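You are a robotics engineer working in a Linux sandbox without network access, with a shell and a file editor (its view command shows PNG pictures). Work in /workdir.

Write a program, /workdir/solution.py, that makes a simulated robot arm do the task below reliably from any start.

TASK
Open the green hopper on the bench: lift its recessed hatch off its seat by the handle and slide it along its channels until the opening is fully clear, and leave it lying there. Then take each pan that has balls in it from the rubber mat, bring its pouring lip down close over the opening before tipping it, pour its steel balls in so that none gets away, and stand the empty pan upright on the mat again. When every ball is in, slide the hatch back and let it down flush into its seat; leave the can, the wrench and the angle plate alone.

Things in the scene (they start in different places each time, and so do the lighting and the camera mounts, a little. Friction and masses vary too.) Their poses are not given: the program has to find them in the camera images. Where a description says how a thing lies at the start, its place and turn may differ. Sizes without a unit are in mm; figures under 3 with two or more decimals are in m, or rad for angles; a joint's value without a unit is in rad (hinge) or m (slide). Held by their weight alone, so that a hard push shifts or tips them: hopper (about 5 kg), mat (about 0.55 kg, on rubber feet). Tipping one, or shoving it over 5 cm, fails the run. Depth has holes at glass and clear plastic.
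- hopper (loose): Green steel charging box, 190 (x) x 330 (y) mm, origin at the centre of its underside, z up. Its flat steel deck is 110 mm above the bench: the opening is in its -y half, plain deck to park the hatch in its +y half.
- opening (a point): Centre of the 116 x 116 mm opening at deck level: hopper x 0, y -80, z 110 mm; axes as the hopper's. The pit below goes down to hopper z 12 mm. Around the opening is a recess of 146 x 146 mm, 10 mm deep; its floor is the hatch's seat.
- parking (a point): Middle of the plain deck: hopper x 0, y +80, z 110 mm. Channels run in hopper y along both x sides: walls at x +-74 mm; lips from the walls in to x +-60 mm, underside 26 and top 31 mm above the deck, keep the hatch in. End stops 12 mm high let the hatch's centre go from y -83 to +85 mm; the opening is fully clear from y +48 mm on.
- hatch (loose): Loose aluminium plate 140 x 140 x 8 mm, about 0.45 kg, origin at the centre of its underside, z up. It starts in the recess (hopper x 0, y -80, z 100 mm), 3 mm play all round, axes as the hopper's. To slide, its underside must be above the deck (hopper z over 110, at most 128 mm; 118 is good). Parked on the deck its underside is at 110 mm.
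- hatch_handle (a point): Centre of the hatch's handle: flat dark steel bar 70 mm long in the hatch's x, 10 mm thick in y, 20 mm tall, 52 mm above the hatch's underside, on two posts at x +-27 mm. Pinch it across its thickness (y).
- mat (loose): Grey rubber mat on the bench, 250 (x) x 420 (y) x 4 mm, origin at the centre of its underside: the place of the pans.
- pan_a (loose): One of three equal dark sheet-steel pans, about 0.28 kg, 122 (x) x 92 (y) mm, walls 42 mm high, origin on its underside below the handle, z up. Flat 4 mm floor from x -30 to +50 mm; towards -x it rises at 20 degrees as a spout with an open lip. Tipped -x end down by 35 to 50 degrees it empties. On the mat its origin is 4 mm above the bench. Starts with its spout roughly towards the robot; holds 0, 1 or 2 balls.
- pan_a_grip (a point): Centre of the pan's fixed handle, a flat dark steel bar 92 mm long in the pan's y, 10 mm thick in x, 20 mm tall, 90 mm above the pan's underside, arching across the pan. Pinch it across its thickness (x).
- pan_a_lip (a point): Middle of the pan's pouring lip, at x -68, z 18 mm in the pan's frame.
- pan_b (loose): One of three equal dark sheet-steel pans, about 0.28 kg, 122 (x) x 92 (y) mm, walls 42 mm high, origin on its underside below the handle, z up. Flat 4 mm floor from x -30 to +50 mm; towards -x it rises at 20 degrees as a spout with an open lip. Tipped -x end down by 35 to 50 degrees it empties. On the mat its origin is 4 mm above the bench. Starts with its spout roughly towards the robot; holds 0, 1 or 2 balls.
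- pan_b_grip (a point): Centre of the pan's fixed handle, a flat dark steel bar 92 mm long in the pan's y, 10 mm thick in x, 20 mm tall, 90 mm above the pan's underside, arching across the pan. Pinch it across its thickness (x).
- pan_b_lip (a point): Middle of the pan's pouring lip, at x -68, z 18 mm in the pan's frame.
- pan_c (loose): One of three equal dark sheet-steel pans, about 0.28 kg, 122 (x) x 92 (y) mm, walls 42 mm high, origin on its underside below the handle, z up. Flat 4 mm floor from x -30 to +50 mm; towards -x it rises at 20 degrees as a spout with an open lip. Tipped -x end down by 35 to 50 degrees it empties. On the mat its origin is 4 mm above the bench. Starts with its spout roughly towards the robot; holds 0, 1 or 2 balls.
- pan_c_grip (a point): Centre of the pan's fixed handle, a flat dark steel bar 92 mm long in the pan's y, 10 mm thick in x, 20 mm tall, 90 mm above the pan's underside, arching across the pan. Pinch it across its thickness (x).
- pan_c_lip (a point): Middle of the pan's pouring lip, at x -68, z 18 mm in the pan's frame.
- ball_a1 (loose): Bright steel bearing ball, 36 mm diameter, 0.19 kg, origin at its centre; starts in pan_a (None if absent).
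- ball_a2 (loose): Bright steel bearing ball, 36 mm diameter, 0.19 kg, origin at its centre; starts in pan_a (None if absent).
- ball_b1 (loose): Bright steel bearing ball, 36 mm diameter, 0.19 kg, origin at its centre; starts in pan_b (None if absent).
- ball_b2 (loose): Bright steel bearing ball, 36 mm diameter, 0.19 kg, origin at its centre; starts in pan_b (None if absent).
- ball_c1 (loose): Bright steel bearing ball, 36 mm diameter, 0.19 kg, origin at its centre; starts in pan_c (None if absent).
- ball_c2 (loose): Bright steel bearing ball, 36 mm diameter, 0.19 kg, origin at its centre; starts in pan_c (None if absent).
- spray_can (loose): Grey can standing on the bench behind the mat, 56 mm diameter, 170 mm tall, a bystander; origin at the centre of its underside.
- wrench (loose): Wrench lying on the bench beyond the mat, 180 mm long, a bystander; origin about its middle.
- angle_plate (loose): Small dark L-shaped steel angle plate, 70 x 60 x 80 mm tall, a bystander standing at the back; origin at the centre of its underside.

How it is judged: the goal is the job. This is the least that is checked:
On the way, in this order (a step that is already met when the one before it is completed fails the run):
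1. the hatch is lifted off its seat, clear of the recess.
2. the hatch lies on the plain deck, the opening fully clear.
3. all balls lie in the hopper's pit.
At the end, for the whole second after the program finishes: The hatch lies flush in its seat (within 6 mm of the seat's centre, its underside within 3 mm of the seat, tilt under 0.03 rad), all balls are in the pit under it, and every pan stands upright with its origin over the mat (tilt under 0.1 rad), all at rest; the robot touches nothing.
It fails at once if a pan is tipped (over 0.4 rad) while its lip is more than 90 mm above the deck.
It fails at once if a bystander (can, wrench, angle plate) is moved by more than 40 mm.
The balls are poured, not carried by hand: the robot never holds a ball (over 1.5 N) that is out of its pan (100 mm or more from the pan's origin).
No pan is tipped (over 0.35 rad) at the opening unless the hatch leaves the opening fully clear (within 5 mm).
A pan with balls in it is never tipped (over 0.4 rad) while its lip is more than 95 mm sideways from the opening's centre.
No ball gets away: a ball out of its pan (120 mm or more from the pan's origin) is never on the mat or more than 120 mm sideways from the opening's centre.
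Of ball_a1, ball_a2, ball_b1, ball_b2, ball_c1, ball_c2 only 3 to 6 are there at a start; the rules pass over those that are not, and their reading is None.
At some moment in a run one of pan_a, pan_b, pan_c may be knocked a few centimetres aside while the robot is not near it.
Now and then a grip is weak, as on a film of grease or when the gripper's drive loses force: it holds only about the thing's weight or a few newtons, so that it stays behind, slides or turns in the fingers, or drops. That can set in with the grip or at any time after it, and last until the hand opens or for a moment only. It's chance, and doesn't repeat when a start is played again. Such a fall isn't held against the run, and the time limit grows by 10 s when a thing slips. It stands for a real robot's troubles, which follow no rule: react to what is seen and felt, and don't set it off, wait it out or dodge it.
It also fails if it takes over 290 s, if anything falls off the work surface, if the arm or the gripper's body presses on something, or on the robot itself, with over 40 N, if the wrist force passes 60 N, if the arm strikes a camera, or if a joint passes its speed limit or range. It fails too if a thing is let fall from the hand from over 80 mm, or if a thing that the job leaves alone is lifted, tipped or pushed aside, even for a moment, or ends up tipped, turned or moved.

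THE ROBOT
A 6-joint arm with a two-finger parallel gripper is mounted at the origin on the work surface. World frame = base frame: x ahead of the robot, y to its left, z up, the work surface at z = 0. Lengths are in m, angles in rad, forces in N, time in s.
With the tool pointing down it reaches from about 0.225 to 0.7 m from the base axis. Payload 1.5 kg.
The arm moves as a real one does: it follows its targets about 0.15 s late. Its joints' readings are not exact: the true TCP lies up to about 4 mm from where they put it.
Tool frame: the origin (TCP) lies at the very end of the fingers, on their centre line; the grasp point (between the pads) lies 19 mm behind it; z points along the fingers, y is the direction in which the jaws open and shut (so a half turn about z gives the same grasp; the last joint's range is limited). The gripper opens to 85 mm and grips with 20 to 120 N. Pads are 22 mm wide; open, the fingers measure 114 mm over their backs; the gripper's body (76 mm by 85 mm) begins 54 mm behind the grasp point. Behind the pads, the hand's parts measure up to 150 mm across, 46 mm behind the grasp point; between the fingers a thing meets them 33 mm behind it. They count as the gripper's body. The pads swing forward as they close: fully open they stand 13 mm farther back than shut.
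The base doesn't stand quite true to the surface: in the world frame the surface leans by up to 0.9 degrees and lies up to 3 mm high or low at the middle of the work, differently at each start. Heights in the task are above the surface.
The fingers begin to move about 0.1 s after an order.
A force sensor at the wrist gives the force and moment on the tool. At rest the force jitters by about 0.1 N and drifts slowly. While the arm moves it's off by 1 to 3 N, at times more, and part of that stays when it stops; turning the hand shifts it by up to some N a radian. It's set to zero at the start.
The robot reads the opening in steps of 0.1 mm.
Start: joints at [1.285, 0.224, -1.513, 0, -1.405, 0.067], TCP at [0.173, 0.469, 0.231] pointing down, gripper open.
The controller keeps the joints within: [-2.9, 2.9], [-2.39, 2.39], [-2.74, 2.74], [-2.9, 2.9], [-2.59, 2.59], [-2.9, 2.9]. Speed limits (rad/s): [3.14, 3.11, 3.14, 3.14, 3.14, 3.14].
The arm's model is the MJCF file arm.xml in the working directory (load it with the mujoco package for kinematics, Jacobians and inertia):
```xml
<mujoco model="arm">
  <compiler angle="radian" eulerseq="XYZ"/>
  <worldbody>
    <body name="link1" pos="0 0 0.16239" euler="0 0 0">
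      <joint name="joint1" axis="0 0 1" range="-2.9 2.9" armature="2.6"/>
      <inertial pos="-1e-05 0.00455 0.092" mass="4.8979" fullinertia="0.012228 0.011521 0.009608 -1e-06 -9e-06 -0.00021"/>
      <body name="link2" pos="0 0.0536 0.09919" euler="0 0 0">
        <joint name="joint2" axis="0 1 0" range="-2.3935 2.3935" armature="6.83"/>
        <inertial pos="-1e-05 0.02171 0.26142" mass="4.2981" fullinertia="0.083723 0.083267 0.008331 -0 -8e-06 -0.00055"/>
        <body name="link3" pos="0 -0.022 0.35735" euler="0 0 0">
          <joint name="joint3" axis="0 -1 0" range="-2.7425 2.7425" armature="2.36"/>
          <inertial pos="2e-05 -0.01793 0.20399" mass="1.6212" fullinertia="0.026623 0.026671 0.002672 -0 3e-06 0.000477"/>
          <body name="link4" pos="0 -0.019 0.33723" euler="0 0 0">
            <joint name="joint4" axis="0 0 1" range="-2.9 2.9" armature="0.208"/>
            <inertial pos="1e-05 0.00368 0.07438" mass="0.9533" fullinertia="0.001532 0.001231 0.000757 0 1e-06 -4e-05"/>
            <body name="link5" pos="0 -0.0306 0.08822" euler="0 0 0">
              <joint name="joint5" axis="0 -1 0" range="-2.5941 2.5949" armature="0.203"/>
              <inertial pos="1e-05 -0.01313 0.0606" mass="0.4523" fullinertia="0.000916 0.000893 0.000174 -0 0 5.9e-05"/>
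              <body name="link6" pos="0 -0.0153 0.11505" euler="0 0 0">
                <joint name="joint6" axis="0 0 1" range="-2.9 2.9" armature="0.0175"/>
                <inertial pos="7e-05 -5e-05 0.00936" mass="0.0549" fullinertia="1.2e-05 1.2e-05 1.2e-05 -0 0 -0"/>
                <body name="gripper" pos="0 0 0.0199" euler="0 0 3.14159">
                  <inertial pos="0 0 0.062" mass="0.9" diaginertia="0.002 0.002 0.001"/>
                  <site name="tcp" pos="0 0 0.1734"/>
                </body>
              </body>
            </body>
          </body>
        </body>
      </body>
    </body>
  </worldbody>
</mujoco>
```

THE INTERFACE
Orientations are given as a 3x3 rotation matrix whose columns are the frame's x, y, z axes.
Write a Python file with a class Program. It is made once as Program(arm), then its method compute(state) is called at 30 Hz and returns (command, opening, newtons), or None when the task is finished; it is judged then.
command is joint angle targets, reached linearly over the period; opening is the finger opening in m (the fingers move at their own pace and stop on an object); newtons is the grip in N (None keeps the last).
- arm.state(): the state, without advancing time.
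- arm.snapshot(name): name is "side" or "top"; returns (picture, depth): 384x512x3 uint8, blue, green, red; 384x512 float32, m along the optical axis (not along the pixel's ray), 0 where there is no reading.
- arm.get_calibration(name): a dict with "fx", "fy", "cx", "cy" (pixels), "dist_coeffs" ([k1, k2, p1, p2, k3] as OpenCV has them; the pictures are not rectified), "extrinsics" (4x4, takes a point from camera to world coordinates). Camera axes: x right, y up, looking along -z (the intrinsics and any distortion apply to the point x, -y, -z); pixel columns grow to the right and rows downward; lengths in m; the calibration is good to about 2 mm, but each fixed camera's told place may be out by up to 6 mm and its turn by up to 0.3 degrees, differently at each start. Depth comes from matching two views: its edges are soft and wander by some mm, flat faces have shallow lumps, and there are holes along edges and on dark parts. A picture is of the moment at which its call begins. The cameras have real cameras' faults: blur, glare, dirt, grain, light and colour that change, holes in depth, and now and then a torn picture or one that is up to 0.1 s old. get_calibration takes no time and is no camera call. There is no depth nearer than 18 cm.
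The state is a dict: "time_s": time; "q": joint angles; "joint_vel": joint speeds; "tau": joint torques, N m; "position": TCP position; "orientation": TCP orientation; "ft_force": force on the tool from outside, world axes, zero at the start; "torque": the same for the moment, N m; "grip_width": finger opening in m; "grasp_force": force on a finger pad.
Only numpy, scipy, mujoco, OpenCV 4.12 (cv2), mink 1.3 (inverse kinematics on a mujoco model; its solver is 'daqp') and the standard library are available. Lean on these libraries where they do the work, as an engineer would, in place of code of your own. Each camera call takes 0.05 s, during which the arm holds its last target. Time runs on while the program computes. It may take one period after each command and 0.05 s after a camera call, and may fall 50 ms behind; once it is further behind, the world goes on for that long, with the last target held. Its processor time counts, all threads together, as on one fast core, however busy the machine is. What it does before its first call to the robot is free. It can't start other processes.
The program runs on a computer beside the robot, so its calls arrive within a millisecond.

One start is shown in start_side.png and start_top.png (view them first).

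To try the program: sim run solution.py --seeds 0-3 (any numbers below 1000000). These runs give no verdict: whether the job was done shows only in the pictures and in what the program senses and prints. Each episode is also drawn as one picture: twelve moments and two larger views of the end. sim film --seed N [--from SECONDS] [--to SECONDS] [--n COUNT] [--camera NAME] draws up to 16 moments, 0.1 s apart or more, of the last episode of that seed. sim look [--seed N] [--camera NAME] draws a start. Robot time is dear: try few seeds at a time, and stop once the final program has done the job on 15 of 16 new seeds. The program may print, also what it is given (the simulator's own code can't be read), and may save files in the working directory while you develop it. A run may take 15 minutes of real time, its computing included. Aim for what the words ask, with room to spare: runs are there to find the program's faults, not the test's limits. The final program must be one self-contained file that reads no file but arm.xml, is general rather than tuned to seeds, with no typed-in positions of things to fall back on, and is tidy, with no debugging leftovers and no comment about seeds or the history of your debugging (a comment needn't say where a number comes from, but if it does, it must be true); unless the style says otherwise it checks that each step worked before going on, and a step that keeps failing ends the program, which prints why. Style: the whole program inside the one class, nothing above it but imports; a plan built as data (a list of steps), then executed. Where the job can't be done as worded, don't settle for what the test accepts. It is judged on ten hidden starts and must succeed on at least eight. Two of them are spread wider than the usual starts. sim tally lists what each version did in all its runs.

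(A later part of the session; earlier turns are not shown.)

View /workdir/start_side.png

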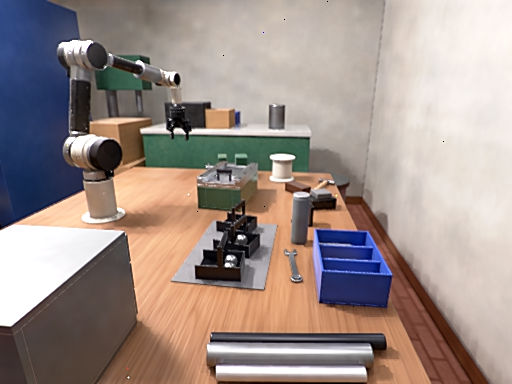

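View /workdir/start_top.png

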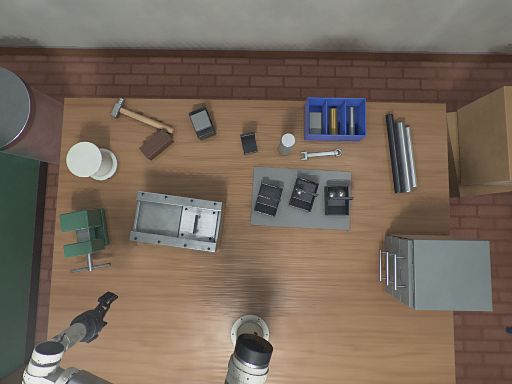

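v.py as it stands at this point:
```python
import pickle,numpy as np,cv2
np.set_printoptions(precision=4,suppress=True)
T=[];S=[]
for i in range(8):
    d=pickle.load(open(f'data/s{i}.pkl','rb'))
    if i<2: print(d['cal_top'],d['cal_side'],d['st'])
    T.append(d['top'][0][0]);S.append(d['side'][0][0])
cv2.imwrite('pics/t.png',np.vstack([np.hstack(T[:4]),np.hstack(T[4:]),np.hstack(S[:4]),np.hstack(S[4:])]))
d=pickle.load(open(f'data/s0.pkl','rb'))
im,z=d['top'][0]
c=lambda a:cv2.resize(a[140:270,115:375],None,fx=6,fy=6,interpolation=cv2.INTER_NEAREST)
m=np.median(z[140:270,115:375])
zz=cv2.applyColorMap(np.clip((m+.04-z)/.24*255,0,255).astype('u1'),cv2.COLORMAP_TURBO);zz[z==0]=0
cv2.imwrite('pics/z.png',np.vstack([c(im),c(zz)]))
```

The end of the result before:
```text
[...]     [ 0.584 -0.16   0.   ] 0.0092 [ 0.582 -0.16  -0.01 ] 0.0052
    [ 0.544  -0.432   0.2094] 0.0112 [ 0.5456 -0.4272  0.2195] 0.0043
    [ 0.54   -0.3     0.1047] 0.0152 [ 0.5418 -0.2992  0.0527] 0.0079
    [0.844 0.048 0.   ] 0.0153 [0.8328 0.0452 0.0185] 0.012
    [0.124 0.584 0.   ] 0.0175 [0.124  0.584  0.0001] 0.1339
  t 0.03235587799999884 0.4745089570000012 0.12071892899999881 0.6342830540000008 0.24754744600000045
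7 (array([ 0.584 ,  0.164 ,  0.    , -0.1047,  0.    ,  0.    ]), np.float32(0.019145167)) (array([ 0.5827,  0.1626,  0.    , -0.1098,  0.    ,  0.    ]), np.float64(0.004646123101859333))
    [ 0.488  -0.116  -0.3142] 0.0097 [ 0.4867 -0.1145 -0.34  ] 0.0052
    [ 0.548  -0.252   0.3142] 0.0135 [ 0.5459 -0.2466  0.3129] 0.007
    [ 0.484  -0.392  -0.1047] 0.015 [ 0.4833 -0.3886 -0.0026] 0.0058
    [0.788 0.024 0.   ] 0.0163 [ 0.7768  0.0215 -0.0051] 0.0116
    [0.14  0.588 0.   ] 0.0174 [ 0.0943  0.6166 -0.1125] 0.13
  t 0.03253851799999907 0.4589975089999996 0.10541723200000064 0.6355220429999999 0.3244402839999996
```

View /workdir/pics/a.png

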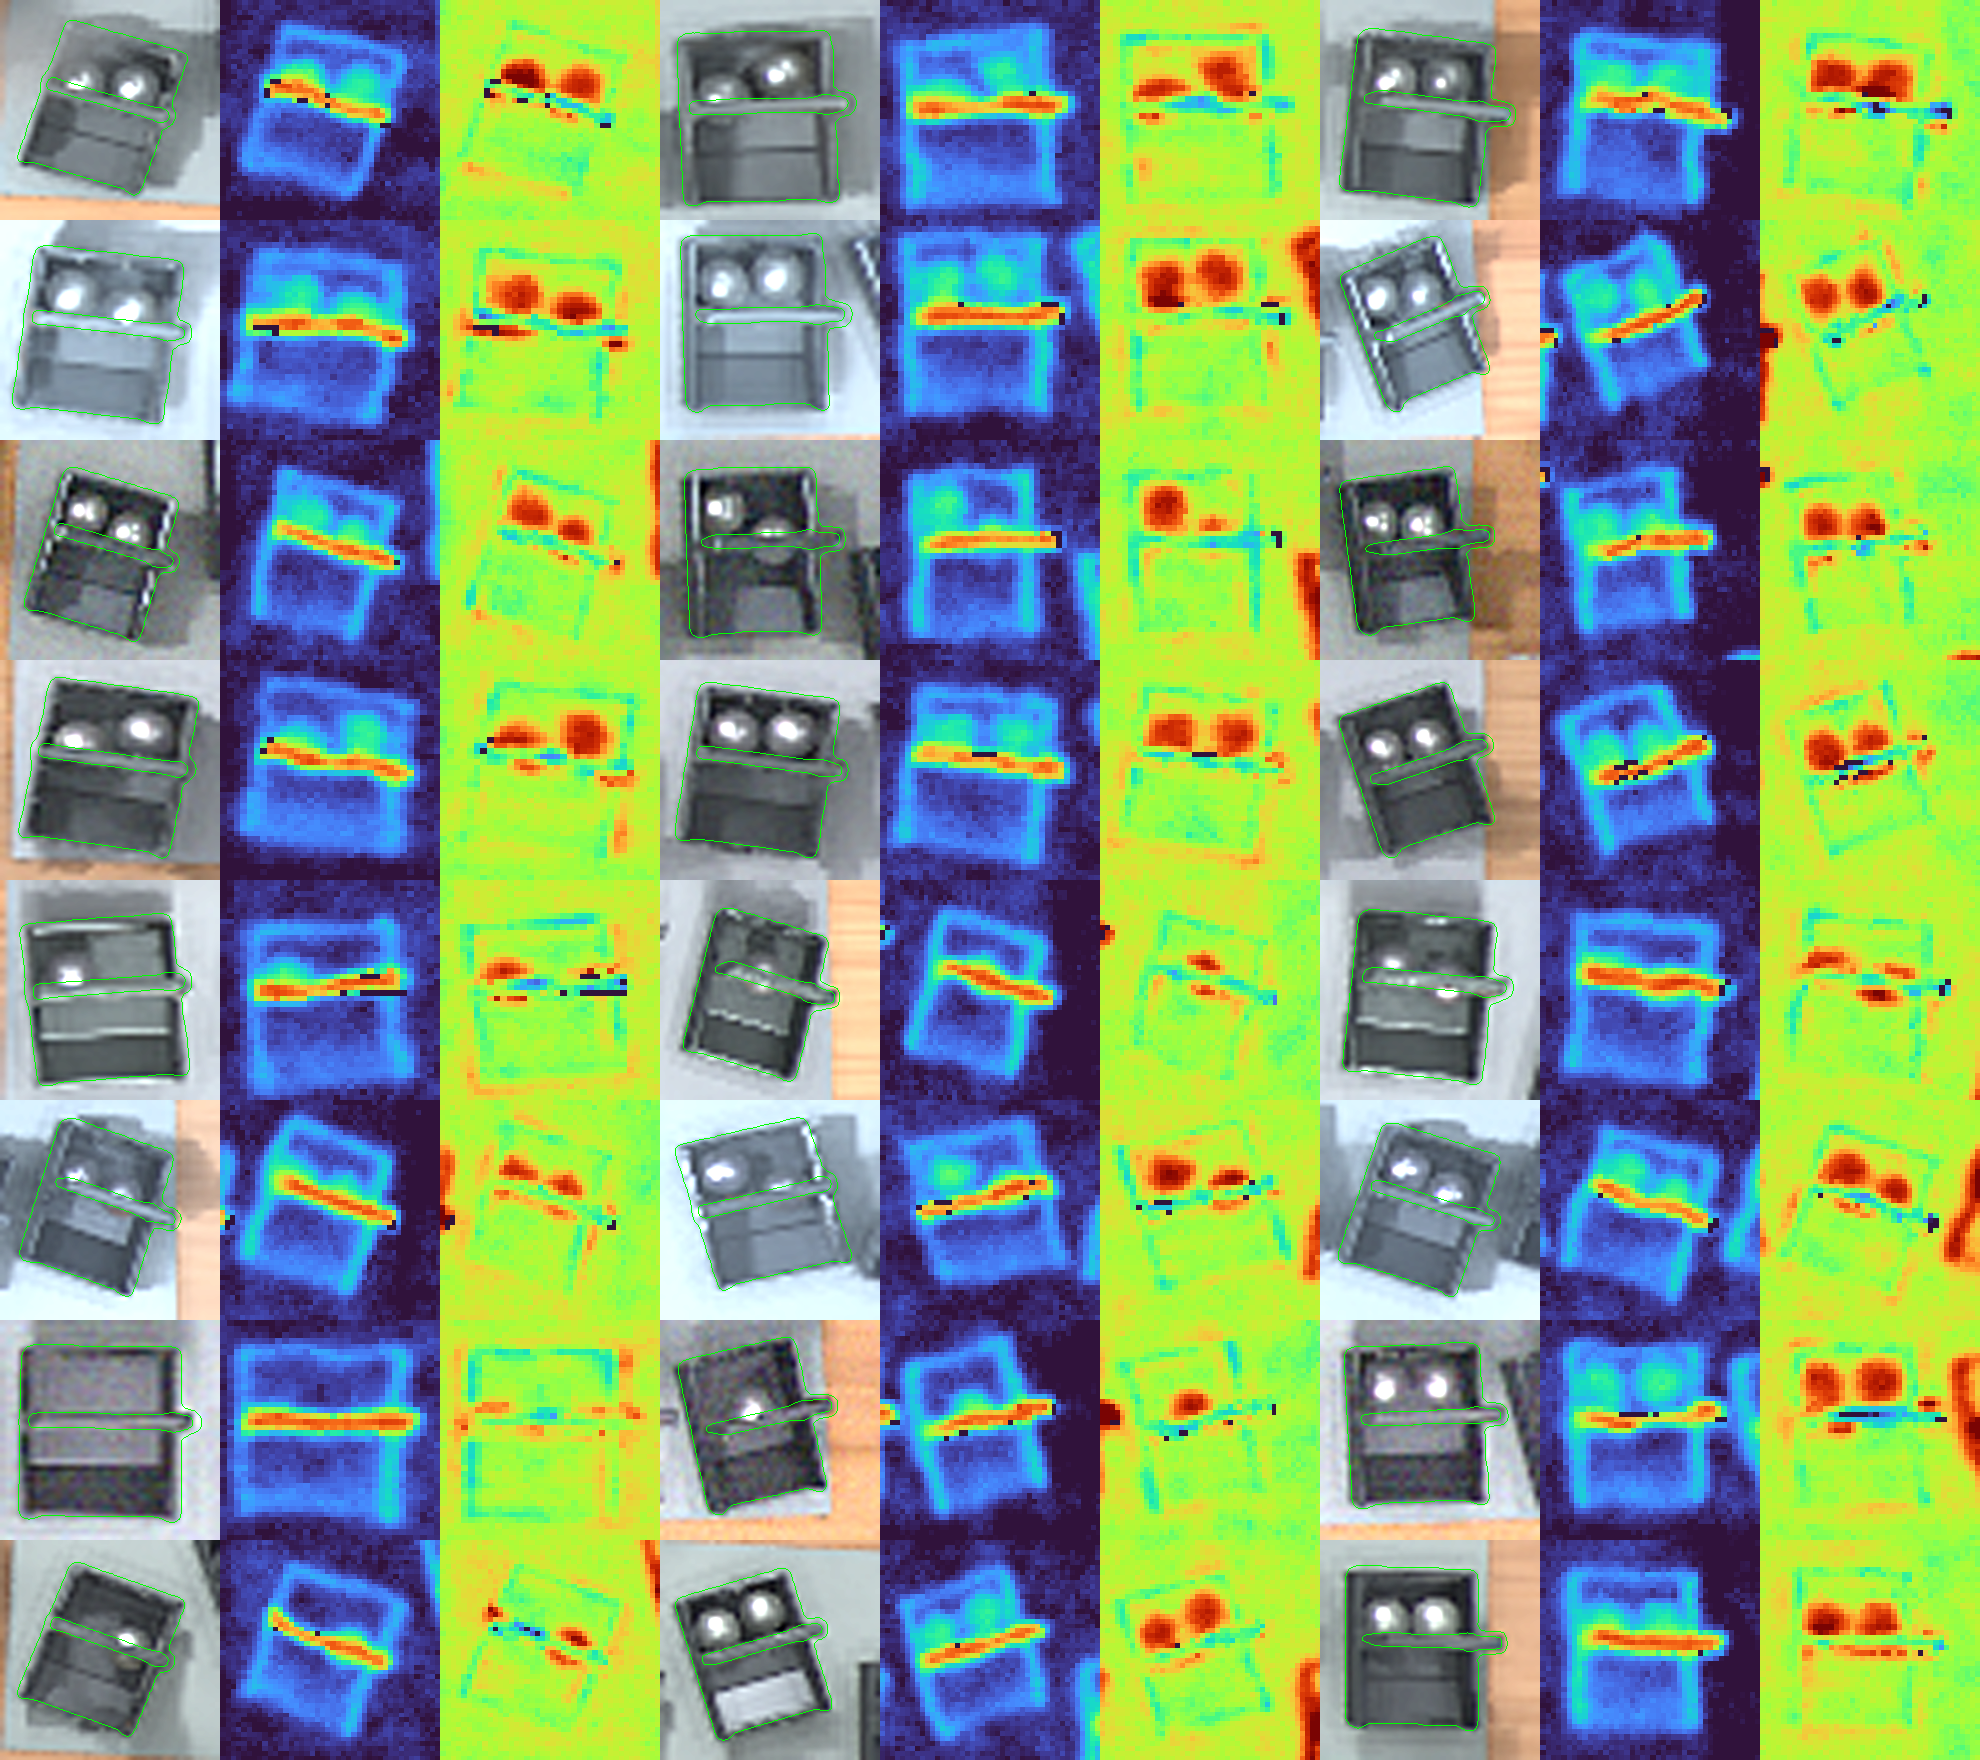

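```bash
cd /workdir; cat > solution.py <<'E'
from collections import deque, namedtuple
from functools import partial

import cv2
import mink
import mujoco
import numpy as np
from scipy import ndimage
from scipy.optimize import least_squares, linear_sum_assignment
from scipy.spatial.transform import Rotation


class Program:
    """Opens the hopper, pours the pans' balls into it and shuts it again.

    Things are found by fitting box models to the top camera's depth. Light touches on the
    hopper then take out the offset between the camera and the arm. Poses are 4x4 matrices in
    the bench frame, which is the world frame levelled so that the bench top is z = 0.
    Everything that takes time is a generator that yields once per control period.
    """

    class Fault(Exception):
        """A step did not work; the message says why."""

    Step = namedtuple("Step", "name do check")

    PERIOD = 1 / 30
    TRIES = 4

    # Shapes, as boxes: x from, x to, y from, y to, z from, z to.
    HOPPER = np.array([[-95, 95, -22, 165, 0, 110], [-95, 95, -165, 165, 0, 12],
                       [-95, -60, -165, 165, 0, 141], [60, 95, -165, 165, 0, 141],
                       [-60, 60, -165, -153, 0, 122], [-60, 60, 155, 165, 0, 122],
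                       [-60, 60, -153, -138, 0, 100]]) / 1000
    HATCH = np.array([[-70, 70, -70, 70, 0, 8], [-35, 35, -5, 5, 42, 62]]) / 1000
    PAN = np.array([[-68, 54, -46, 46, 0, 4], [-68, -55, -46, 46, 4, 16], [-55, -42, -46, 46, 4, 11],
                    [-68, 54, -46, -42, 0, 42], [-68, 54, 42, 46, 0, 42], [50, 54, -46, 46, 0, 42],
                    [-5, 5, -46, -42, 42, 80], [-5, 5, 42, 46, 42, 80], [-5, 5, -46, 46, 80, 100]]) / 1000
    MAT = np.array([[-125, 125, -210, 210, 0, 4]]) / 1000
    BALL_RADIUS = 0.018

    # Places in the hopper's frame.
    DECK_Z, SEAT_Z, SLIDE_Z, CHANNEL_Z = 0.110, 0.100, 0.118, 0.141
    OPENING_Y, PARKED_Y, CLEAR_Y = -0.080, 0.072, 0.048

    # Places in the hatch's and the pans' frames.
    HATCH_HANDLE_Z, PAN_HANDLE_Z = 0.052, 0.090
    LIP_X, LIP_Z = -0.068, 0.018

    # The hand.
    BITE = 0.021            # how far the fingertips reach past a handle's centre
    HANDLE_WIDTH = 0.010
    OPEN_WIDTH = 0.070
    GRIP_FORCE = 80.0
    TOUCH_FORCE = 4.0
    BUMP_FORCE = 10.0

    # Carrying and pouring.
    TRAVEL_Z = 0.215        # height of the empty hand's fingertips between jobs
    CARRY_Z = 0.160         # height of a carried pan's underside
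    CARRY_TILT = 0.08       # spout up, so that the balls rest against the back wall
    POUR_TILT = np.radians(46)

    # Vision.
    CELL = 0.004            # grid of the bird's-eye chart
    CHART_CORNER = np.array([0.0, -0.8])
    CHART_SHAPE = (225, 400)
    FINE = 3                # rays per pixel side when drawing a model
    BLUR = 0.8              # softness of the depth image's edges, in pixels
    SURELY_EMPTY, SURELY_LOADED = 0.4, 0.7

    def __init__(self, arm):
        cv2.setNumThreads(1)
        model = mujoco.MjModel.from_xml_path("arm.xml")
        self.joints = mink.Configuration(model)
        self.limits = [mink.ConfigurationLimit(model, min_distance_from_limits=0.05)]
        self.tcp_task = mink.FrameTask("tcp", "site", position_cost=1.0, orientation_cost=0.3)
        self.arm = arm
        self.eye, self.rays = self.camera_rays(arm.get_calibration("top"))
        self.state = arm.state()
        self.command = np.array(self.state["q"])
        self.opening = self.OPEN_WIDTH
        self.forces = deque(maxlen=6)
        self.bench = np.eye(4)
        self.goal = self.tcp()
        self.depth = self.picture = self.cloud = None
        self.hopper = self.mat = self.tall_points = None
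        self.hatch = np.array([0.0, self.OPENING_Y, self.SEAT_Z])
        self.pans = []
        self.weighed_empty = set()
        self.put_away = None
        self.script = self.execute(self.plan())

    def compute(self, state):
        self.state = state
        self.forces.append(np.array(state["ft_force"]))
        try:
            next(self.script)
        except StopIteration:
            return None
        return self.command, self.opening, self.GRIP_FORCE

    # ------------------------------------------------------------------ the plan

    def plan(self):
        return [
            self.Step("survey the bench", self.survey, None),
            self.Step("feel the hopper", self.feel_hopper, None),
            self.Step("open the hatch", self.open_hatch, self.check_open),
            *[self.Step(f"empty pan {i + 1}", partial(self.empty_pan, i), partial(self.check_pan, i))
              for i in range(3)],
            self.Step("shut the hatch", self.shut_hatch, self.check_shut),
        ]

    def execute(self, plan):
        for step in plan:
            for attempt in range(1, self.TRIES + 1):
                try:
                    yield from step.do()
                    if step.check:
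                        yield from step.check()
                    break
                except self.Fault as fault:
                    print(f"{step.name}, try {attempt}: {fault}")
                try:
                    yield from self.recover()
                except self.Fault as fault:
                    print(f"Stopped: could not free the hand: {fault}")
                    return
            else:
                print(f"Stopped: could not {step.name} in {self.TRIES} tries.")
                return
        print("Done: the balls are in, the hatch is shut and the pans stand on the mat.")

    def recover(self):
        """Puts down whatever is still in the hand, lets go and rises."""
        if self.put_away and self.holding():
            try:
                yield from self.put_away()
            except self.Fault:
                if self.holding():
                    raise
        yield from self.let_go()

    # ------------------------------------------------------------------ finding things

    def survey(self):
        yield from self.look(7)
        self.level_bench()
        self.hopper = self.find_hopper()
        opening = self.hopper @ [0, self.OPENING_Y, 0, 1]
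        self.pans = sorted(self.find_pans(), key=lambda pan: np.linalg.norm(pan[:, 3] - opening))
        self.mat = self.find_mat()
        tall = self.cloud[self.cloud[..., 2] > self.CARRY_Z - 0.03]
        self.tall_points = tall[self.gap(self.HOPPER, self.hopper, tall) > 0.02]

    def feel_hopper(self):
        """Touches the deck, both channels and the end stop at each end of the hopper."""
        self.opening = 0.0
        hand = self.hopper @ self.pose(yaw=np.pi) @ self.hand_down()
        across, along, up = self.hopper[:3, :3].T
        shift = np.zeros(3)
        middles, stops, heights = [], [], []
        for side, stop_y, floor_z, doubt in ((1, 0.155, self.DECK_Z, 0.018), (-1, -0.153, self.SEAT_Z + 0.008, 0.007)):
            def at(x, y, z):
                return self.placed(hand, self.apply(self.hopper, shift + [x, y, z]))

            def touch(direction):
                point = yield from self.touch(direction, 2 * doubt + 0.004)
                return self.apply(np.linalg.inv(self.hopper), point)

            y = stop_y - side * (0.011 + doubt)
            yield from self.travel(at(0, y, self.TRAVEL_Z - 0.02))
            yield from self.move(at(0, y, floor_z + doubt), 0.08, self.bump_guard())
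            shift[2] = (yield from touch(-up))[2] - floor_z
            heights.append(shift[2])
            yield from self.move(at(0, y, self.DECK_Z + 0.004))
            stops.append((yield from touch(side * along))[1] + side * 0.011 - stop_y)
            shift[1] = stops[-1]
            walls = []
            y = stop_y - side * 0.025
            yield from self.move(at(0, y, self.CHANNEL_Z - 0.012))
            for way in (1, -1):
                yield from self.move(at(way * (0.045 - doubt), y, self.CHANNEL_Z - 0.012), 0.1, self.bump_guard())
                walls.append((yield from touch(way * across)))
            middles.append(np.mean(walls, axis=0))
            shift[0] = middles[-1][0]
            self.note("walls", walls, stops, heights)
            yield from self.move(at(0, y, self.CHANNEL_Z))
        line = middles[0] - middles[1]
        turn = np.arctan2(-line[0], line[1])
        if abs(turn) > 0.03 or np.ptp(stops) > 0.006 or np.ptp(heights) > 0.006:
            raise self.Fault("the touches do not match the hopper's shape")
        offset = self.hopper[:3, :3] @ [np.mean(middles, axis=0)[0], np.mean(stops), np.mean(heights)]
        self.note("offset", offset, turn)
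        self.move_bench(self.pose(*offset))
        self.hopper = self.hopper @ self.pose(yaw=turn)

    def note(self, *a):
        pass

    # ------------------------------------------------------------------ the hatch

    def open_hatch(self):
        yield from self.slide_hatch(0.0, self.PARKED_Y)
        yield from self.lower_hatch()
        if abs(self.hatch[2] - self.DECK_Z) > 0.004:
            raise self.Fault("the hatch did not come down at deck height")
        yield from self.let_go()

    def check_open(self):
        yield from self.look_at(self.hopper)
        place = self.find_hatch()
        if place[1] < self.CLEAR_Y + 0.008:
            self.hatch = place
            raise self.Fault("the hatch does not leave the opening clear")

    def shut_hatch(self):
        for x, y in np.array([[0, 0], [0, -2], [0, 3], [2.5, 0], [-2.5, 0]]) / 1000:
            yield from self.slide_hatch(x, self.OPENING_Y + y)
            yield from self.lower_hatch()
            if self.hatch[2] < self.SEAT_Z + 0.004:
                break
        yield from self.let_go()

    def check_shut(self):
        """Feels the height of the handle, which stands proud unless the hatch is in its seat."""
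        self.opening = 0.0
        top = self.SEAT_Z + self.HATCH[1, 5]
        above = self.apply(self.hopper, [0, self.OPENING_Y, top + 0.014])
        yield from self.wait(0.8)
        yield from self.move(self.placed(self.goal, above), 0.08, self.bump_guard())
        proud = (yield from self.touch(-self.hopper[:3, 2], 0.022))[2] - top
        yield from self.look_at(self.hopper)
        place = self.find_hatch()
        self.note("proud", proud)
        if proud > 0.003 or abs(place[1] - self.OPENING_Y) > 0.008:
            raise self.Fault("the hatch is not flush in its seat")

    def hand_on_hatch(self, x, y, z):
        """The hand's pose when it holds the hatch at this place in the hopper's frame."""
        return self.hopper @ self.pose(x, y, z + self.HATCH_HANDLE_Z - self.BITE, np.pi / 2) @ self.hand_down()

    def track_hatch(self):
        self.hatch = self.apply(np.linalg.inv(self.hopper), self.tcp()[:3, 3])
        self.hatch[2] -= self.HATCH_HANDLE_Z - self.BITE

    def slide_hatch(self, x, y):
        """Takes the hatch, unless it is in the hand, lifts it and slides it to a place."""
        if not self.put_away:
            seated = abs(self.hatch[1] - self.OPENING_Y) < 0.005
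            self.hatch[2] = self.SEAT_Z if seated else self.DECK_Z
            grasp = self.hand_on_hatch(*self.hatch)
            yield from self.rise()
            self.opening = 0.045
            yield from self.travel(self.at_height(grasp, self.TRAVEL_Z - 0.02))
            yield from self.grip(grasp)
            self.put_away = self.lower_hatch
            self.track_hatch()
            self.note("hatch gripped", self.hatch)
        unloaded = yield from self.settle()
        yield from self.move(self.hand_on_hatch(*self.hatch[:2], self.SLIDE_Z), 0.02, self.carry_guard(14))
        weight = (unloaded - (yield from self.settle()))[2]
        self.note("hatch weight", weight)
        yield from self.move(self.hand_on_hatch(x, y, self.SLIDE_Z), 0.05, self.carry_guard())

    def lower_hatch(self):
        self.track_hatch()
        yield from self.touch(-self.hopper[:3, 2], self.hatch[2] - self.SEAT_Z + 0.006, 7.0)
        self.track_hatch()
        self.note("hatch lowered", self.hatch)

    # ------------------------------------------------------------------ the pans

    def empty_pan(self, i):
        yield from self.look_at(self.pans[i])
        self.track_pans()
        pan = self.pans[i]
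        evidence = self.ball_evidence(pan)
        self.note("pan", i, pan[:3, 3], evidence)
        if self.is_empty(i) and self.stands_on_mat(pan):
            return
        grasp = pan @ self.hand_on_pan()
        self.opening = self.OPEN_WIDTH
        yield from self.travel(grasp @ self.pose(z=-0.065))
        if self.scene_changed(pan):
            raise self.Fault("the pan moved while the hand was on its way")
        yield from self.grip(grasp)
        self.note("pan gripped", (np.linalg.inv(grasp) @ self.tcp())[:3, 3])
        self.put_away = partial(self.return_pan, i)
        unloaded = yield from self.settle()
        yield from self.move(self.pose(z=0.012) @ self.goal, 0.03, self.carry_guard(16))
        weight = (unloaded - (yield from self.settle()))[2]
        self.note("pan weight", weight)
        yield from self.pour()
        yield from self.return_pan(i)
        yield from self.let_go()
        self.weighed_empty.add(i)

    def check_pan(self, i):
        yield from self.look_at(self.pans[i])
        self.track_pans()
        self.note("after", [self.ball_evidence(p) for p in self.pans])
        if not self.stands_on_mat(self.pans[i]):
            raise self.Fault("the pan does not stand on the mat")
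        if not self.is_empty(i):
            raise self.Fault("a ball is still in the pan")

    def is_empty(self, i):
        limit = self.SURELY_LOADED if i in self.weighed_empty else self.SURELY_EMPTY
        return self.ball_evidence(self.pans[i]) < limit

    def stands_on_mat(self, pan):
        return pan[2, 2] > np.cos(0.08) and self.gap(self.MAT, self.mat, pan[:3, 3]) < -0.025

    def hand_on_pan(self):
        return self.pose(z=self.PAN_HANDLE_Z - self.BITE, yaw=np.pi) @ self.hand_down()

    def held_pan(self):
        return self.goal @ np.linalg.inv(self.hand_on_pan())

    def carried(self, pan):
        """The pose in which a pan is carried above the given one."""
        return self.pose(*pan[:2, 3], self.CARRY_Z, self.yaw(pan), self.CARRY_TILT)

    def pouring(self, tilt):
        """A pan's pose between the channels, spout to hopper +y; the lip sinks as it tips."""
        height = np.interp(tilt, [-self.CARRY_TILT, 0, self.POUR_TILT], [0.048, 0.040, 0.020])
        lip = self.pose(0, self.OPENING_Y - 0.015, self.DECK_Z + height, -np.pi / 2, -tilt)
        return self.hopper @ lip @ self.pose(-self.LIP_X, 0, -self.LIP_Z)

    def pour(self):
        ready = self.pouring(-self.CARRY_TILT)
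        yield from self.carry_pan(ready)
        yield from self.settle(0.2)
        yield from self.move(ready @ self.hand_on_pan(), 0.035, self.carry_guard(8))
        before = yield from self.settle(0.2)
        yield from self.tip_pan(-self.CARRY_TILT, self.POUR_TILT, 2.8)
        yield from self.wait(0.5)
        yield from self.tip_pan(self.POUR_TILT, -self.CARRY_TILT, 1.4)
        self.note("poured", (yield from self.settle()) - before)

    def tip_pan(self, start, end, seconds):
        yield from self.follow(lambda s: self.pouring(start + s * (end - start)) @ self.hand_on_pan(),
                               seconds, self.carry_guard(18))

    def carry_pan(self, target):
        """Lifts the pan and takes it to above the target, swerving round anything tall."""
        start, end = self.carried(self.held_pan()), self.carried(target)
        inward = -self.unit(start[:2, 3] + end[:2, 3])

        def route(swerve, s):
            return self.pose(*inward * swerve * np.sin(np.pi * s)) @ self.between(start, end, s)

        def room(swerve):
            return min(self.gap(self.PAN, route(swerve, s), self.tall_points).min(initial=0.04)
                       for s in np.linspace(0.1, 0.9, 9))

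        swerve = max((0.0, 0.05, 0.1), key=room)
        self.note("swerve", swerve, room(swerve))
        yield from self.move(start @ self.hand_on_pan(), 0.12, self.carry_guard(16))
        yield from self.follow(lambda s: route(swerve, s) @ self.hand_on_pan(),
                               self.duration(start, end, 0.2), self.carry_guard(16))

    def return_pan(self, i):
        tilt = np.arcsin(self.held_pan()[2, 0])
        if tilt > 0.02 and self.goal[2, 3] > self.CHANNEL_Z:
            yield from self.tip_pan(tilt, -self.CARRY_TILT, 1.4)
        spot = self.free_spot(i)
        yield from self.carry_pan(spot)
        yield from self.settle(0.2)
        yield from self.move(self.pose(z=0.010) @ spot @ self.hand_on_pan(), 0.08, self.carry_guard())
        point = yield from self.touch([0, 0, -1], 0.022, 5.0)
        self.note("set down", point[2] - (spot @ self.hand_on_pan())[2, 3])
        self.pans[i] = spot

    def free_spot(self, i):
        """The place nearest to the pan's last one that is well on the mat and clear of the others."""
        others = [pan for k, pan in enumerate(self.pans) if k != i]
        x, y = np.meshgrid(np.linspace(*self.PAN[0, :2], 7), np.linspace(*self.PAN[0, 2:4], 5))
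        footprint = np.c_[x.ravel(), y.ravel(), np.zeros(x.size)]
        x, y = np.mgrid[-0.07:0.071:0.005, -0.17:0.171:0.005]
        places = self.apply(self.mat, np.c_[x.ravel(), y.ravel(), np.full(x.size, self.MAT[0, 5])])
        options = []
        for yaw in (self.yaw(self.pans[i]), self.yaw(self.mat)):
            points = places[:, None] + self.apply(self.pose(yaw=yaw), footprint)
            room = np.min([self.gap(self.PAN, pan, points).min(axis=1) for pan in others], axis=0)
            overhang = self.gap(self.MAT, self.mat, points).max(axis=1)
            cost = (np.linalg.norm(places - self.pans[i][:3, 3], axis=1)
                    + 40 * np.maximum(0.018 - room, 0) + 10 * np.maximum(overhang + 0.01, 0))
            options.append((cost.min(), self.pose(*places[cost.argmin()], yaw)))
        return min(options, key=lambda option: option[0])[1]

    # ------------------------------------------------------------------ the hand

    def grip(self, grasp):
        """Moves in on a handle and closes on it, giving way to whichever pad meets it first."""
        yield from self.settle(0.2)
        yield from self.move(grasp, 0.06, self.bump_guard())
        zero = yield from self.settle()
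        jaw = grasp[:3, 1]
        for self.opening in np.r_[np.full(8, 0.03), np.linspace(0.03, 0.006, 30), np.zeros(18)]:
            push = (self.force() - zero) @ jaw
            give = np.clip((push - np.clip(push, -1.5, 1.5)) * 4e-5, -4e-4, 4e-4)
            yield from self.aim(self.pose(*give * jaw) @ self.goal)
        if not self.holding():
            raise self.Fault("the fingers did not close on the handle")

    def holding(self):
        return self.opening == 0 and abs(self.state["grip_width"] - self.HANDLE_WIDTH) < 0.005

    def let_go(self):
        self.put_away = None
        self.opening = 0.045
        yield from self.wait(0.7)
        yield from self.move(self.goal @ self.pose(z=-0.045), 0.1)

    def bump_guard(self, limit=BUMP_FORCE):
        zero = self.steady_force()

        def guard():
            if np.linalg.norm(self.force() - zero) > limit:
                return "the hand met something in its way"
        return guard

    def carry_guard(self, limit=BUMP_FORCE):
        bumped = self.bump_guard(limit)
        return lambda: bumped() if self.holding() else "the handle slipped from the fingers"

    def touch(self, direction, reach, force=TOUCH_FORCE):
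        """Creeps along a direction until something pushes back; returns where the TCP was then."""
        direction = np.asarray(direction, float)
        zero = yield from self.settle()
        start = self.goal
        for distance in np.arange(0, reach, 0.010 * self.PERIOD):
            yield from self.aim(self.pose(*distance * direction) @ start)
            if (zero - self.force()) @ direction > force:
                point = self.tcp()[:3, 3]
                ahead = (self.goal[:3, 3] - point) @ direction
                yield from self.aim(self.pose(*-ahead * direction) @ self.goal)
                return point
        raise self.Fault("nothing was felt where a surface should be")

    def force(self):
        return self.forces[-1] @ self.bench[:3, :3]

    def steady_force(self):
        return np.mean(self.forces, axis=0) @ self.bench[:3, :3]

    def settle(self, seconds=0.4):
        """Lets the arm come to rest and returns the force on the hand."""
        yield from self.wait(seconds)
        return self.steady_force()

    # ------------------------------------------------------------------ the arm

    def tcp(self):
        world = np.eye(4)
        world[:3, :3], world[:3, 3] = self.state["orientation"], self.state["position"]
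        return np.linalg.inv(self.bench) @ world

    def wait(self, seconds):
        for _ in range(round(seconds / self.PERIOD)):
            yield

    def aim(self, goal):
        """Sends the hand to a nearby pose for one period."""
        self.joints.update(self.command)
        self.tcp_task.set_target(mink.SE3.from_matrix(self.bench @ goal))
        for _ in range(3):
            change = mink.solve_ik(self.joints, [self.tcp_task], 1.0, "daqp", damping=1e-5, limits=self.limits)
            self.joints.integrate_inplace(change, 1.0)
        if np.linalg.norm(self.tcp_task.compute_error(self.joints)) > 0.005:
            raise self.Fault("the place is out of the arm's reach")
        self.goal = goal
        periods = int(np.abs(self.joints.q - self.command).max() / (2.4 * self.PERIOD)) + 1
        for self.command in np.linspace(self.command, self.joints.q, periods + 1)[1:]:
            yield

    def follow(self, path, seconds, guard=None):
        """Runs smoothly along path(0..1); stops where it is if the guard names a trouble."""
        for t in np.linspace(0, 1, round(seconds / self.PERIOD) + 1)[1:]:
            yield from self.aim(path(t ** 3 * (10 - 15 * t + 6 * t * t)))
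            trouble = guard and guard()
            if trouble:
                yield from self.aim(self.tcp())
                raise self.Fault(trouble)

    def duration(self, start, end, speed):
        distance = np.linalg.norm(end[:3, 3] - start[:3, 3])
        angle = Rotation.from_matrix(start[:3, :3].T @ end[:3, :3]).magnitude()
        return max(distance / speed, 2.2 * np.sqrt(distance), angle / 0.9, np.sqrt(angle), 0.1)

    def move(self, goal, speed=0.25, guard=None):
        yield from self.follow(partial(self.between, self.goal, goal), self.duration(self.goal, goal, speed), guard)

    def rise(self):
        if self.goal[2, 3] < self.TRAVEL_Z:
            yield from self.move(self.at_height(self.goal, self.TRAVEL_Z))

    def travel(self, goal):
        """Takes the empty hand to a pose by way of a height that clears the things on the bench."""
        yield from self.rise()
        yield from self.move(self.at_height(goal, max(goal[2, 3], self.TRAVEL_Z)), guard=self.bump_guard(20))
        yield from self.move(goal, guard=self.bump_guard(20))

    # ------------------------------------------------------------------ the camera

    @staticmethod
    def camera_rays(calibration):
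        """The camera's place and each pixel's ray, scaled to unit depth."""
        matrix = np.array([[calibration["fx"], 0, calibration["cx"]],
                           [0, calibration["fy"], calibration["cy"]], [0, 0, 1]])
        pixels = np.dstack(np.meshgrid(np.arange(512.0), np.arange(384.0)))
        flat = cv2.undistortPoints(pixels.reshape(-1, 1, 2), matrix, np.array(calibration["dist_coeffs"]))
        rays = np.dstack([flat.reshape(pixels.shape), np.ones(pixels.shape[:2])]) * [1, -1, -1]
        mount = np.array(calibration["extrinsics"])
        return mount[:3, 3], rays @ mount[:3, :3].T

    def median_depth(self, frames):
        shots = [self.arm.snapshot("top") for _ in range(frames)]
        self.picture = np.mean([s[0] for s in shots], axis=0)
        depths = np.sort([np.where(depth > 0, depth, np.nan) for _, depth in shots], axis=0)
        count = np.isfinite(depths).sum(axis=0)
        return np.take_along_axis(depths, np.array([np.maximum(count - 1, 0) // 2, count // 2]), 0).mean(axis=0)

    def look(self, frames=5):
        yield from self.wait(0.3)
        self.depth = self.median_depth(frames)
        self.cloud = self.eye + self.rays * self.depth[..., None]

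    def look_at(self, thing):
        """Draws the hand back towards the base, out of the camera's view of a thing, and looks."""
        place = thing[:2, 3]
        radius = np.clip(np.linalg.norm(place) - 0.24, 0.26, 0.42)
        yield from self.travel(self.pose(*radius * self.unit(place), self.TRAVEL_Z, np.pi) @ self.hand_down())
        yield from self.look()

    def scene_changed(self, pan):
        """Whether what can be seen round a pan's place differs from the last look."""
        now, then = self.eye[2] + self.rays[..., 2] * self.median_depth(2), self.cloud[..., 2]
        window, near = self.window(self.PAN, pan, 0.03)
        now, then = now[window], then[window]
        hidden = ndimage.binary_dilation((now > 0.125) | (then > 0.125), iterations=4)
        changed = near & ~hidden & (np.abs(now - then) > 0.02)
        self.note("changed", changed.sum(), (near & ~hidden).sum())
        return changed.sum() > 40

    def move_bench(self, change):
        self.bench = self.bench @ change
        self.goal = np.linalg.inv(change) @ self.goal

    def level_bench(self):
        """Fits a plane to the bench top and makes it the bench frame's z = 0."""
        points = self.cloud[np.abs(self.cloud[..., 2]) < 0.03]
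        points = points[(points[:, 0] > 0.1) & (np.linalg.norm(points, axis=1) < 0.85)]
        middle = points[:, :2].mean(axis=0)
        terms = np.c_[points[:, :2] - middle, np.ones(len(points))]
        keep = np.ones(len(points), bool)
        for _ in range(4):
            plane = np.linalg.lstsq(terms[keep], points[keep, 2], rcond=None)[0]
            miss = points[:, 2] - terms @ plane
            keep = np.abs(miss) < 2.5 * miss[keep].std()
        lean = self.pose(*middle, pitch=-plane[0], roll=plane[1]) @ self.pose(*-middle)
        self.move_bench(lean)
        to_bench = np.linalg.inv(self.pose(z=plane[2]) @ lean)
        self.eye, self.cloud = self.apply(to_bench, self.eye), self.apply(to_bench, self.cloud)
        self.rays = self.rays @ to_bench[:3, :3].T

    def find_hopper(self):
        shut = np.vstack([self.HOPPER, self.HATCH + np.repeat(self.hatch, 2)])
        guess, = self.search(self.chart(self.cloud[..., 2].clip(0, 0.2)), shut, 1)
        pose, miss = self.best_fit(shut, [guess, guess @ self.pose(yaw=np.pi)])
        self.note("hopper", pose[:3, 3], self.yaw(pose), miss)
        if miss > 0.012:
            raise self.Fault("the hopper is not to be seen")
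        return pose

    def find_mat(self):
        """Finds the grey rectangle under the pans against the reddish wood."""
        blue, _, red = np.moveaxis(self.picture, -1, 0)
        redness = (red - blue) / (red + blue + 1)
        middle = np.mean([pan[:3, 3] for pan in self.pans], axis=0)
        near = np.linalg.norm(self.cloud - middle, axis=-1) < 0.33
        low = near & (self.cloud[..., 2] < 0.015)
        grey = low & (redness < np.mean(np.percentile(redness[low], [10, 70])))
        for pan in self.pans:
            grey |= self.gap(self.PAN, pan, self.cloud) < 0.005
        mat, = self.search(self.chart(grey * self.MAT[0, 5]), self.MAT, 1, range(-90, 90, 3))
        self.note("mat", mat[:3, 3], self.yaw(mat), [self.gap(self.MAT, mat, p[:3, 3]) for p in self.pans])
        return mat

    def find_hatch(self):
        """The hatch's place in the hopper's frame."""
        points = self.apply(np.linalg.inv(self.hopper), self.cloud[self.cloud[..., 2] > self.CHANNEL_Z])
        handle = points[np.all(np.abs(points) < [0.04, 0.11, 0.19], axis=1)]
        if len(handle) < 10:
            raise self.Fault("the hatch's handle is not to be seen")
        self.note("hatch seen", np.median(handle, axis=0), len(handle))
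        return np.array([0.0, np.median(handle[:, 1]), self.hatch[2]])

    def find_pans(self):
        found = []
        for guess in self.search(self.chart(self.cloud[..., 2].clip(0, 0.2)), self.PAN, 6):
            guess = self.at_height(guess, self.MAT[0, 5])
            found.append(self.best_fit(self.PAN, [guess, guess @ self.pose(yaw=np.pi)]))
        self.note("pans", [(round(m, 4), round(self.handle_seen(p), 2)) for p, m in found])
        pans = []
        for pan, miss in sorted(found, key=lambda fit: fit[1]):
            if self.is_pan(pan, miss) and all(np.linalg.norm(pan[:3, 3] - other[:3, 3]) > 0.06 for other in pans):
                pans.append(pan)
        if len(pans) < 3:
            raise self.Fault(f"only {len(pans)} of the three pans can be seen standing")
        return pans[:3]

    def track_pans(self):
        fits = [self.fit(self.PAN, pan) for pan in self.pans]
        self.note("track", [(round(m, 4), round(self.handle_seen(p), 2), round(np.linalg.norm(p[:3,3]-o[:3,3]),4)) for (p, m), o in zip(fits, self.pans)])
        if all(self.is_pan(*fit) and np.linalg.norm((fit[0] - pan)[:3, 3]) < 0.008 for fit, pan in zip(fits, self.pans)):
            self.pans = [pan for pan, _ in fits]
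            return
        found = self.find_pans()
        distances = [[np.sum((old - new)[:3, 3] ** 2) for new in found] for old in self.pans]
        self.pans = [found[k] for k in linear_sum_assignment(distances)[1]]

    def is_pan(self, pan, miss):
        return miss < 0.011 and self.handle_seen(pan) > 0.6

    def handle_seen(self, pan):
        """The share of a pan handle's length along which there are depth points."""
        points = self.apply(np.linalg.inv(pan), self.cloud[self.cloud[..., 2] > pan[2, 3] + 0.02])
        on_bar = np.all(np.abs(points - [0, 0, self.PAN_HANDLE_Z]) < [0.01, 0.04, 0.025], axis=1)
        return np.mean(np.histogram(points[on_bar, 1], 8, (-0.04, 0.04))[0] > 0)

    def ball_evidence(self, pan):
        """How much of a ball's bulge the depth shows at the likeliest place in a pan: 0 none, 1 all."""
        window, _ = self.window(self.PAN, pan, 0.0)
        rays = self.fine_rays(window)
        bare = self.cast(self.PAN, pan, rays)
        empty = self.heights(bare, rays)
        extra = self.cloud[window][..., 2] - empty
        usable = np.isfinite(extra) & (empty < pan[2, 3] + 0.025)
        square = np.sum(rays * rays, axis=-1)
        best = 0.0
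        for x in np.linspace(-0.028, 0.032, 13):
            for y in np.linspace(-0.024, 0.024, 9):
                centre = self.apply(pan, [x, y, self.PAN[0, 5] + self.BALL_RADIUS]) - self.eye
                along = rays @ centre / square
                chord = along ** 2 - (centre @ centre - self.BALL_RADIUS ** 2) / square
                depth = np.where(chord > 0, np.minimum(bare, along - np.sqrt(np.abs(chord))), bare)
                bulge = (self.heights(depth, rays) - empty)[usable]
                best = max(best, bulge @ extra[usable] / (bulge @ bulge + 1e-9))
        return best

    # ------------------------------------------------------------------ model fitting

    def chart(self, values):
        """A bird's-eye grid of the bench with the greatest of the pixels' values in each cell."""
        seen = np.isfinite(self.cloud[..., 2])
        cells = np.round((self.cloud[seen][:, :2] - self.CHART_CORNER) / self.CELL).astype(int)
        inside = np.all((cells >= 0) & (cells < self.CHART_SHAPE), axis=1)
        grid = np.full(self.CHART_SHAPE, -np.inf, np.float32)
        np.maximum.at(grid, tuple(cells[inside].T), values[seen][inside].astype(np.float32))
        nearest = ndimage.distance_transform_edt(np.isinf(grid), return_distances=False, return_indices=True)
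        return cv2.GaussianBlur(grid[tuple(nearest)], (0, 0), 1)

    def search(self, chart, boxes, count, degrees=range(-180, 180, 6)):
        """The upright poses, well apart, in which a shape best matches a chart."""
        half = int(np.hypot(np.abs(boxes[:, :2]).max(), np.abs(boxes[:, 2:4]).max()) / self.CELL) + 4
        u, v = np.mgrid[-half:half + 1, -half:half + 1] * self.CELL
        box = boxes.T[..., None, None]
        yaws, costs = np.radians(degrees), []
        for yaw in yaws:
            x, y = np.cos(yaw) * u + np.sin(yaw) * v, np.cos(yaw) * v - np.sin(yaw) * u
            outside = np.max([box[0] - x, x - box[1], box[2] - y, y - box[3]], axis=0)
            stamp = cv2.GaussianBlur(np.max((outside < 0.001) * box[5], axis=0).astype(np.float32), (0, 0), 1)
            weight = ((outside.min(axis=0) < 0.012) * (1 + stamp / stamp.max())).astype(np.float32)
            costs.append(cv2.matchTemplate(np.pad(chart, half), stamp, cv2.TM_SQDIFF, mask=weight) / np.sum(weight ** 2))
        best, turn = np.min(costs, axis=0), np.argmin(costs, axis=0)
        poses = []
        for _ in range(count):
            cell = np.unravel_index(best.argmin(), best.shape)
            poses.append(self.pose(*self.CHART_CORNER + self.CELL * np.array(cell), yaw=yaws[turn[cell]]))
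            cv2.circle(best, (int(cell[1]), int(cell[0])), round(0.07 / self.CELL), 1.0, -1)
        return poses

    def best_fit(self, boxes, guesses):
        return min((self.fit(boxes, guess) for guess in guesses), key=lambda fit: fit[1])

    def fit(self, boxes, guess):
        """Shifts and turns a shape until its drawn depth matches the seen; returns pose and mean miss."""
        window, near = self.window(boxes, guess, 0.012)
        rays, seen = self.fine_rays(window), self.cloud[window][..., 2]
        usable = near & np.isfinite(seen)

        def posed(change):
            return guess @ self.pose(*change[:2] / 1000, yaw=change[2] / 100)

        def miss(change):
            return (seen - self.heights(self.cast(boxes, posed(change), rays), rays))[usable]

        def slope(change):
            return np.transpose([(miss(change + step) - miss(change - step)) / 2 for step in np.eye(3)])

        result = least_squares(miss, np.zeros(3), slope, loss="soft_l1", f_scale=0.005, x_scale=5.0,
                               ftol=1e-4, max_nfev=12)
        return posed(result.x), np.abs(result.fun).mean()

    def window(self, boxes, pose, margin):
        """The part of the picture round a shape, and which of its pixels look at the shape's bounds."""
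        bounds = np.c_[boxes[:, ::2].min(axis=0) - margin, boxes[:, 1::2].max(axis=0) + margin].reshape(1, 6)
        near = np.isfinite(self.cast(bounds, pose, self.rays.astype(np.float32), np.inf))
        x, y, width, height = cv2.boundingRect(near.astype(np.uint8))
        window = np.s_[y:y + height, x:x + width]
        return window, near[window]

    def fine_rays(self, window):
        return cv2.resize(self.rays[window].astype(np.float32), None, fx=self.FINE, fy=self.FINE)

    def cast(self, boxes, pose, rays, behind=None):
        """The depth at which rays meet a shape, or else what is behind it (by default the bench)."""
        depth = np.float32(-self.eye[2]) / rays[..., 2] if behind is None else behind
        origin = self.apply(np.linalg.inv(pose), self.eye)
        per_metre = 1 / (np.moveaxis(rays @ pose[:3, :3].astype(np.float32), -1, 0).copy() + 1e-20)
        for box in (boxes - np.repeat(origin, 2)).astype(np.float32)[..., None, None]:
            low, high = box[::2] * per_metre, box[1::2] * per_metre
            enter, leave = np.minimum(low, high).max(axis=0), np.maximum(low, high).min(axis=0)
            depth = np.where(enter < leave, np.minimum(depth, enter), depth)
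        return depth

    def heights(self, depth, rays):
        """Finely cast depths as the heights that the camera would report."""
        fine = (self.eye[2] + depth * rays[..., 2]).astype(np.float32)
        coarse = cv2.resize(fine, None, fx=1 / self.FINE, fy=1 / self.FINE, interpolation=cv2.INTER_AREA)
        return cv2.GaussianBlur(coarse, (0, 0), self.BLUR)

    # ------------------------------------------------------------------ geometry

    @staticmethod
    def pose(x=0.0, y=0.0, z=0.0, yaw=0.0, pitch=0.0, roll=0.0):
        matrix = np.eye(4)
        matrix[:3, :3] = Rotation.from_euler("ZYX", [yaw, pitch, roll]).as_matrix()
        matrix[:3, 3] = x, y, z
        return matrix

    def hand_down(self):
        """Fingers pointing down, jaws opening along x."""
        return self.pose(yaw=-np.pi / 2, roll=np.pi)

    @staticmethod
    def apply(pose, points):
        return np.asarray(points) @ pose[:3, :3].T + pose[:3, 3]

    @staticmethod
    def placed(pose, position):
        moved = pose.copy()
        moved[:3, 3] = position
        return moved

    def at_height(self, pose, z):
        return self.placed(pose, [*pose[:2, 3], z])

    @staticmethod
    def yaw(pose):
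        return np.arctan2(pose[1, 0], pose[0, 0])

    @staticmethod
    def unit(vector):
        return vector / np.linalg.norm(vector)

    @staticmethod
    def between(start, end, share):
        turn = Rotation.from_matrix(start[:3, :3].T @ end[:3, :3]).as_rotvec()
        pose = start + share * (end - start)
        pose[:3, :3] = start[:3, :3] @ Rotation.from_rotvec(share * turn).as_matrix()
        return pose

    def gap(self, boxes, pose, points):
        """How far points lie outside a shape's outline, seen from above; negative inside it."""
        flat = self.apply(np.linalg.inv(pose), points)[..., :2]
        return np.maximum(boxes[:, [0, 2]].min(axis=0) - flat, flat - boxes[:, [1, 3]].max(axis=0)).max(axis=-1)
E
cat > devtail.py <<'E'

import pickle, time, traceback
np.set_printoptions(precision=4, suppress=True, linewidth=200, legacy='1.25')
Base = Program
class Program(Base):
    def __init__(s, arm):
        s.log=[]; s.looks=[]; s.notes=[]
        super().__init__(arm)
        s.cal=arm.get_calibration('top')
        s.id='%d'%(abs(s.cal['extrinsics'][:3,3]@[1e8,1e6,1e4])%1e6)
    def note(s,*a):
        s.notes.append((s.state['time_s'],a)); print('%.1f'%s.state['time_s'],*[np.round(x,4) if isinstance(x,float) else x for x in a])
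    def look(s,*a):
        yield from super().look(*a)
        s.looks.append(dict(t=s.state['time_s'],cloud=s.cloud.astype('f4'),pic=s.picture.astype('u1'),pans=list(s.pans)))
    def compute(s, st):
        try: r=super().compute(st)
        except Exception:
            print(traceback.format_exc()); r=None
        s.log.append(np.r_[st['time_s'],s.tcp()[:3,3],s.goal[:3,3],st['ft_force'],st['torque'],st['grip_width'],st['grasp_force'],s.opening,st['q'],s.tcp()[:3,:3].ravel()])
        if r is None:
            print('id',s.id)
            pickle.dump(dict(log=np.array(s.log),looks=s.looks,notes=s.notes,cal=s.cal,eye=s.eye,rays=s.rays.astype('f4'),hopper=s.hopper,mat=s.mat,pans=s.pans,hatch=s.hatch),open(f'/workdir/data/r{s.id}.pkl','wb'))
        return r
E
cat > off.py <<'E'
import pickle,numpy as np,sys,time
exec(open('solution.py').read()+open('devtail.py').read())
class A:
    def __init__(s,d): s.d=d;s.k=0
    def state(s): return s.d['st']
    def get_calibration(s,n): return s.d['cal_'+n]
    def snapshot(s,n): s.k+=1; return s.d[n][s.k%6]
if __name__=='__main__':
  for i in range(8):
    a=A(pickle.load(open(f'data/s{i}.pkl','rb')));p=Program(a);p.forces.append(np.zeros(3));t=time.process_time()
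    list(p.survey());print(i,time.process_time()-t,[round(p.ball_evidence(x),2) for x in p.pans],time.process_time()-t)
    p.holding=lambda:True;p.note=lambda*a:None;Q=[]
    def run(g):
        for _ in g: Q.append(p.command)
    run(p.travel(p.hand_on_hatch(0,.13,.08)));run(p.travel(p.hand_on_hatch(0,-.08,.1)))
    for k in range(3):
        run(p.look_at(p.pans[k]));run(p.travel(p.pans[k]@p.hand_on_pan()));run(p.pour());run(p.carry_pan(p.free_spot(k)))
    Q=np.array(Q);print(Q.min(0),Q.max(0),abs(np.diff(Q,axis=0)).max(0)*30)
E
OMP_NUM_THREADS=1 python off.py
```

```text
0.0 hopper [0.6355 0.2185 0.    ] -0.1999 0.0058
0.0 pans [(0.0063, 1.0), (0.0061, 1.0), (0.0062, 1.0), (0.0137, 0.0), (0.0149, 0.0), (0.01, 0.5)]
0.0 mat [ 0.544 -0.188  0.   ] -0.0524 [-0.08013050027364127, -0.10024485677859474, -0.059383123316454095]
0 2.793974404 [1.55, 1.07, 1.42] 2.838041905
Traceback (most recent call last):
  File "/workdir/off.py", line 15, in <module>
    run(p.travel(p.hand_on_hatch(0,.13,.08)));run(p.travel(p.hand_on_hatch(0,-.08,.1)))
    ~~~^^^^^^^^^^^^^^^^^^^^^^^^^^^^^^^^^^^^^^
  File "/workdir/off.py", line 14, in run
    for _ in g: Q.append(p.command)
             ^
  File "<string>", line 504, in travel
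  File "<string>", line 495, in move
  File "<string>", line 483, in follow
  File "<string>", line 474, in aim
Program.Fault: the place is out of the arm's reach
```

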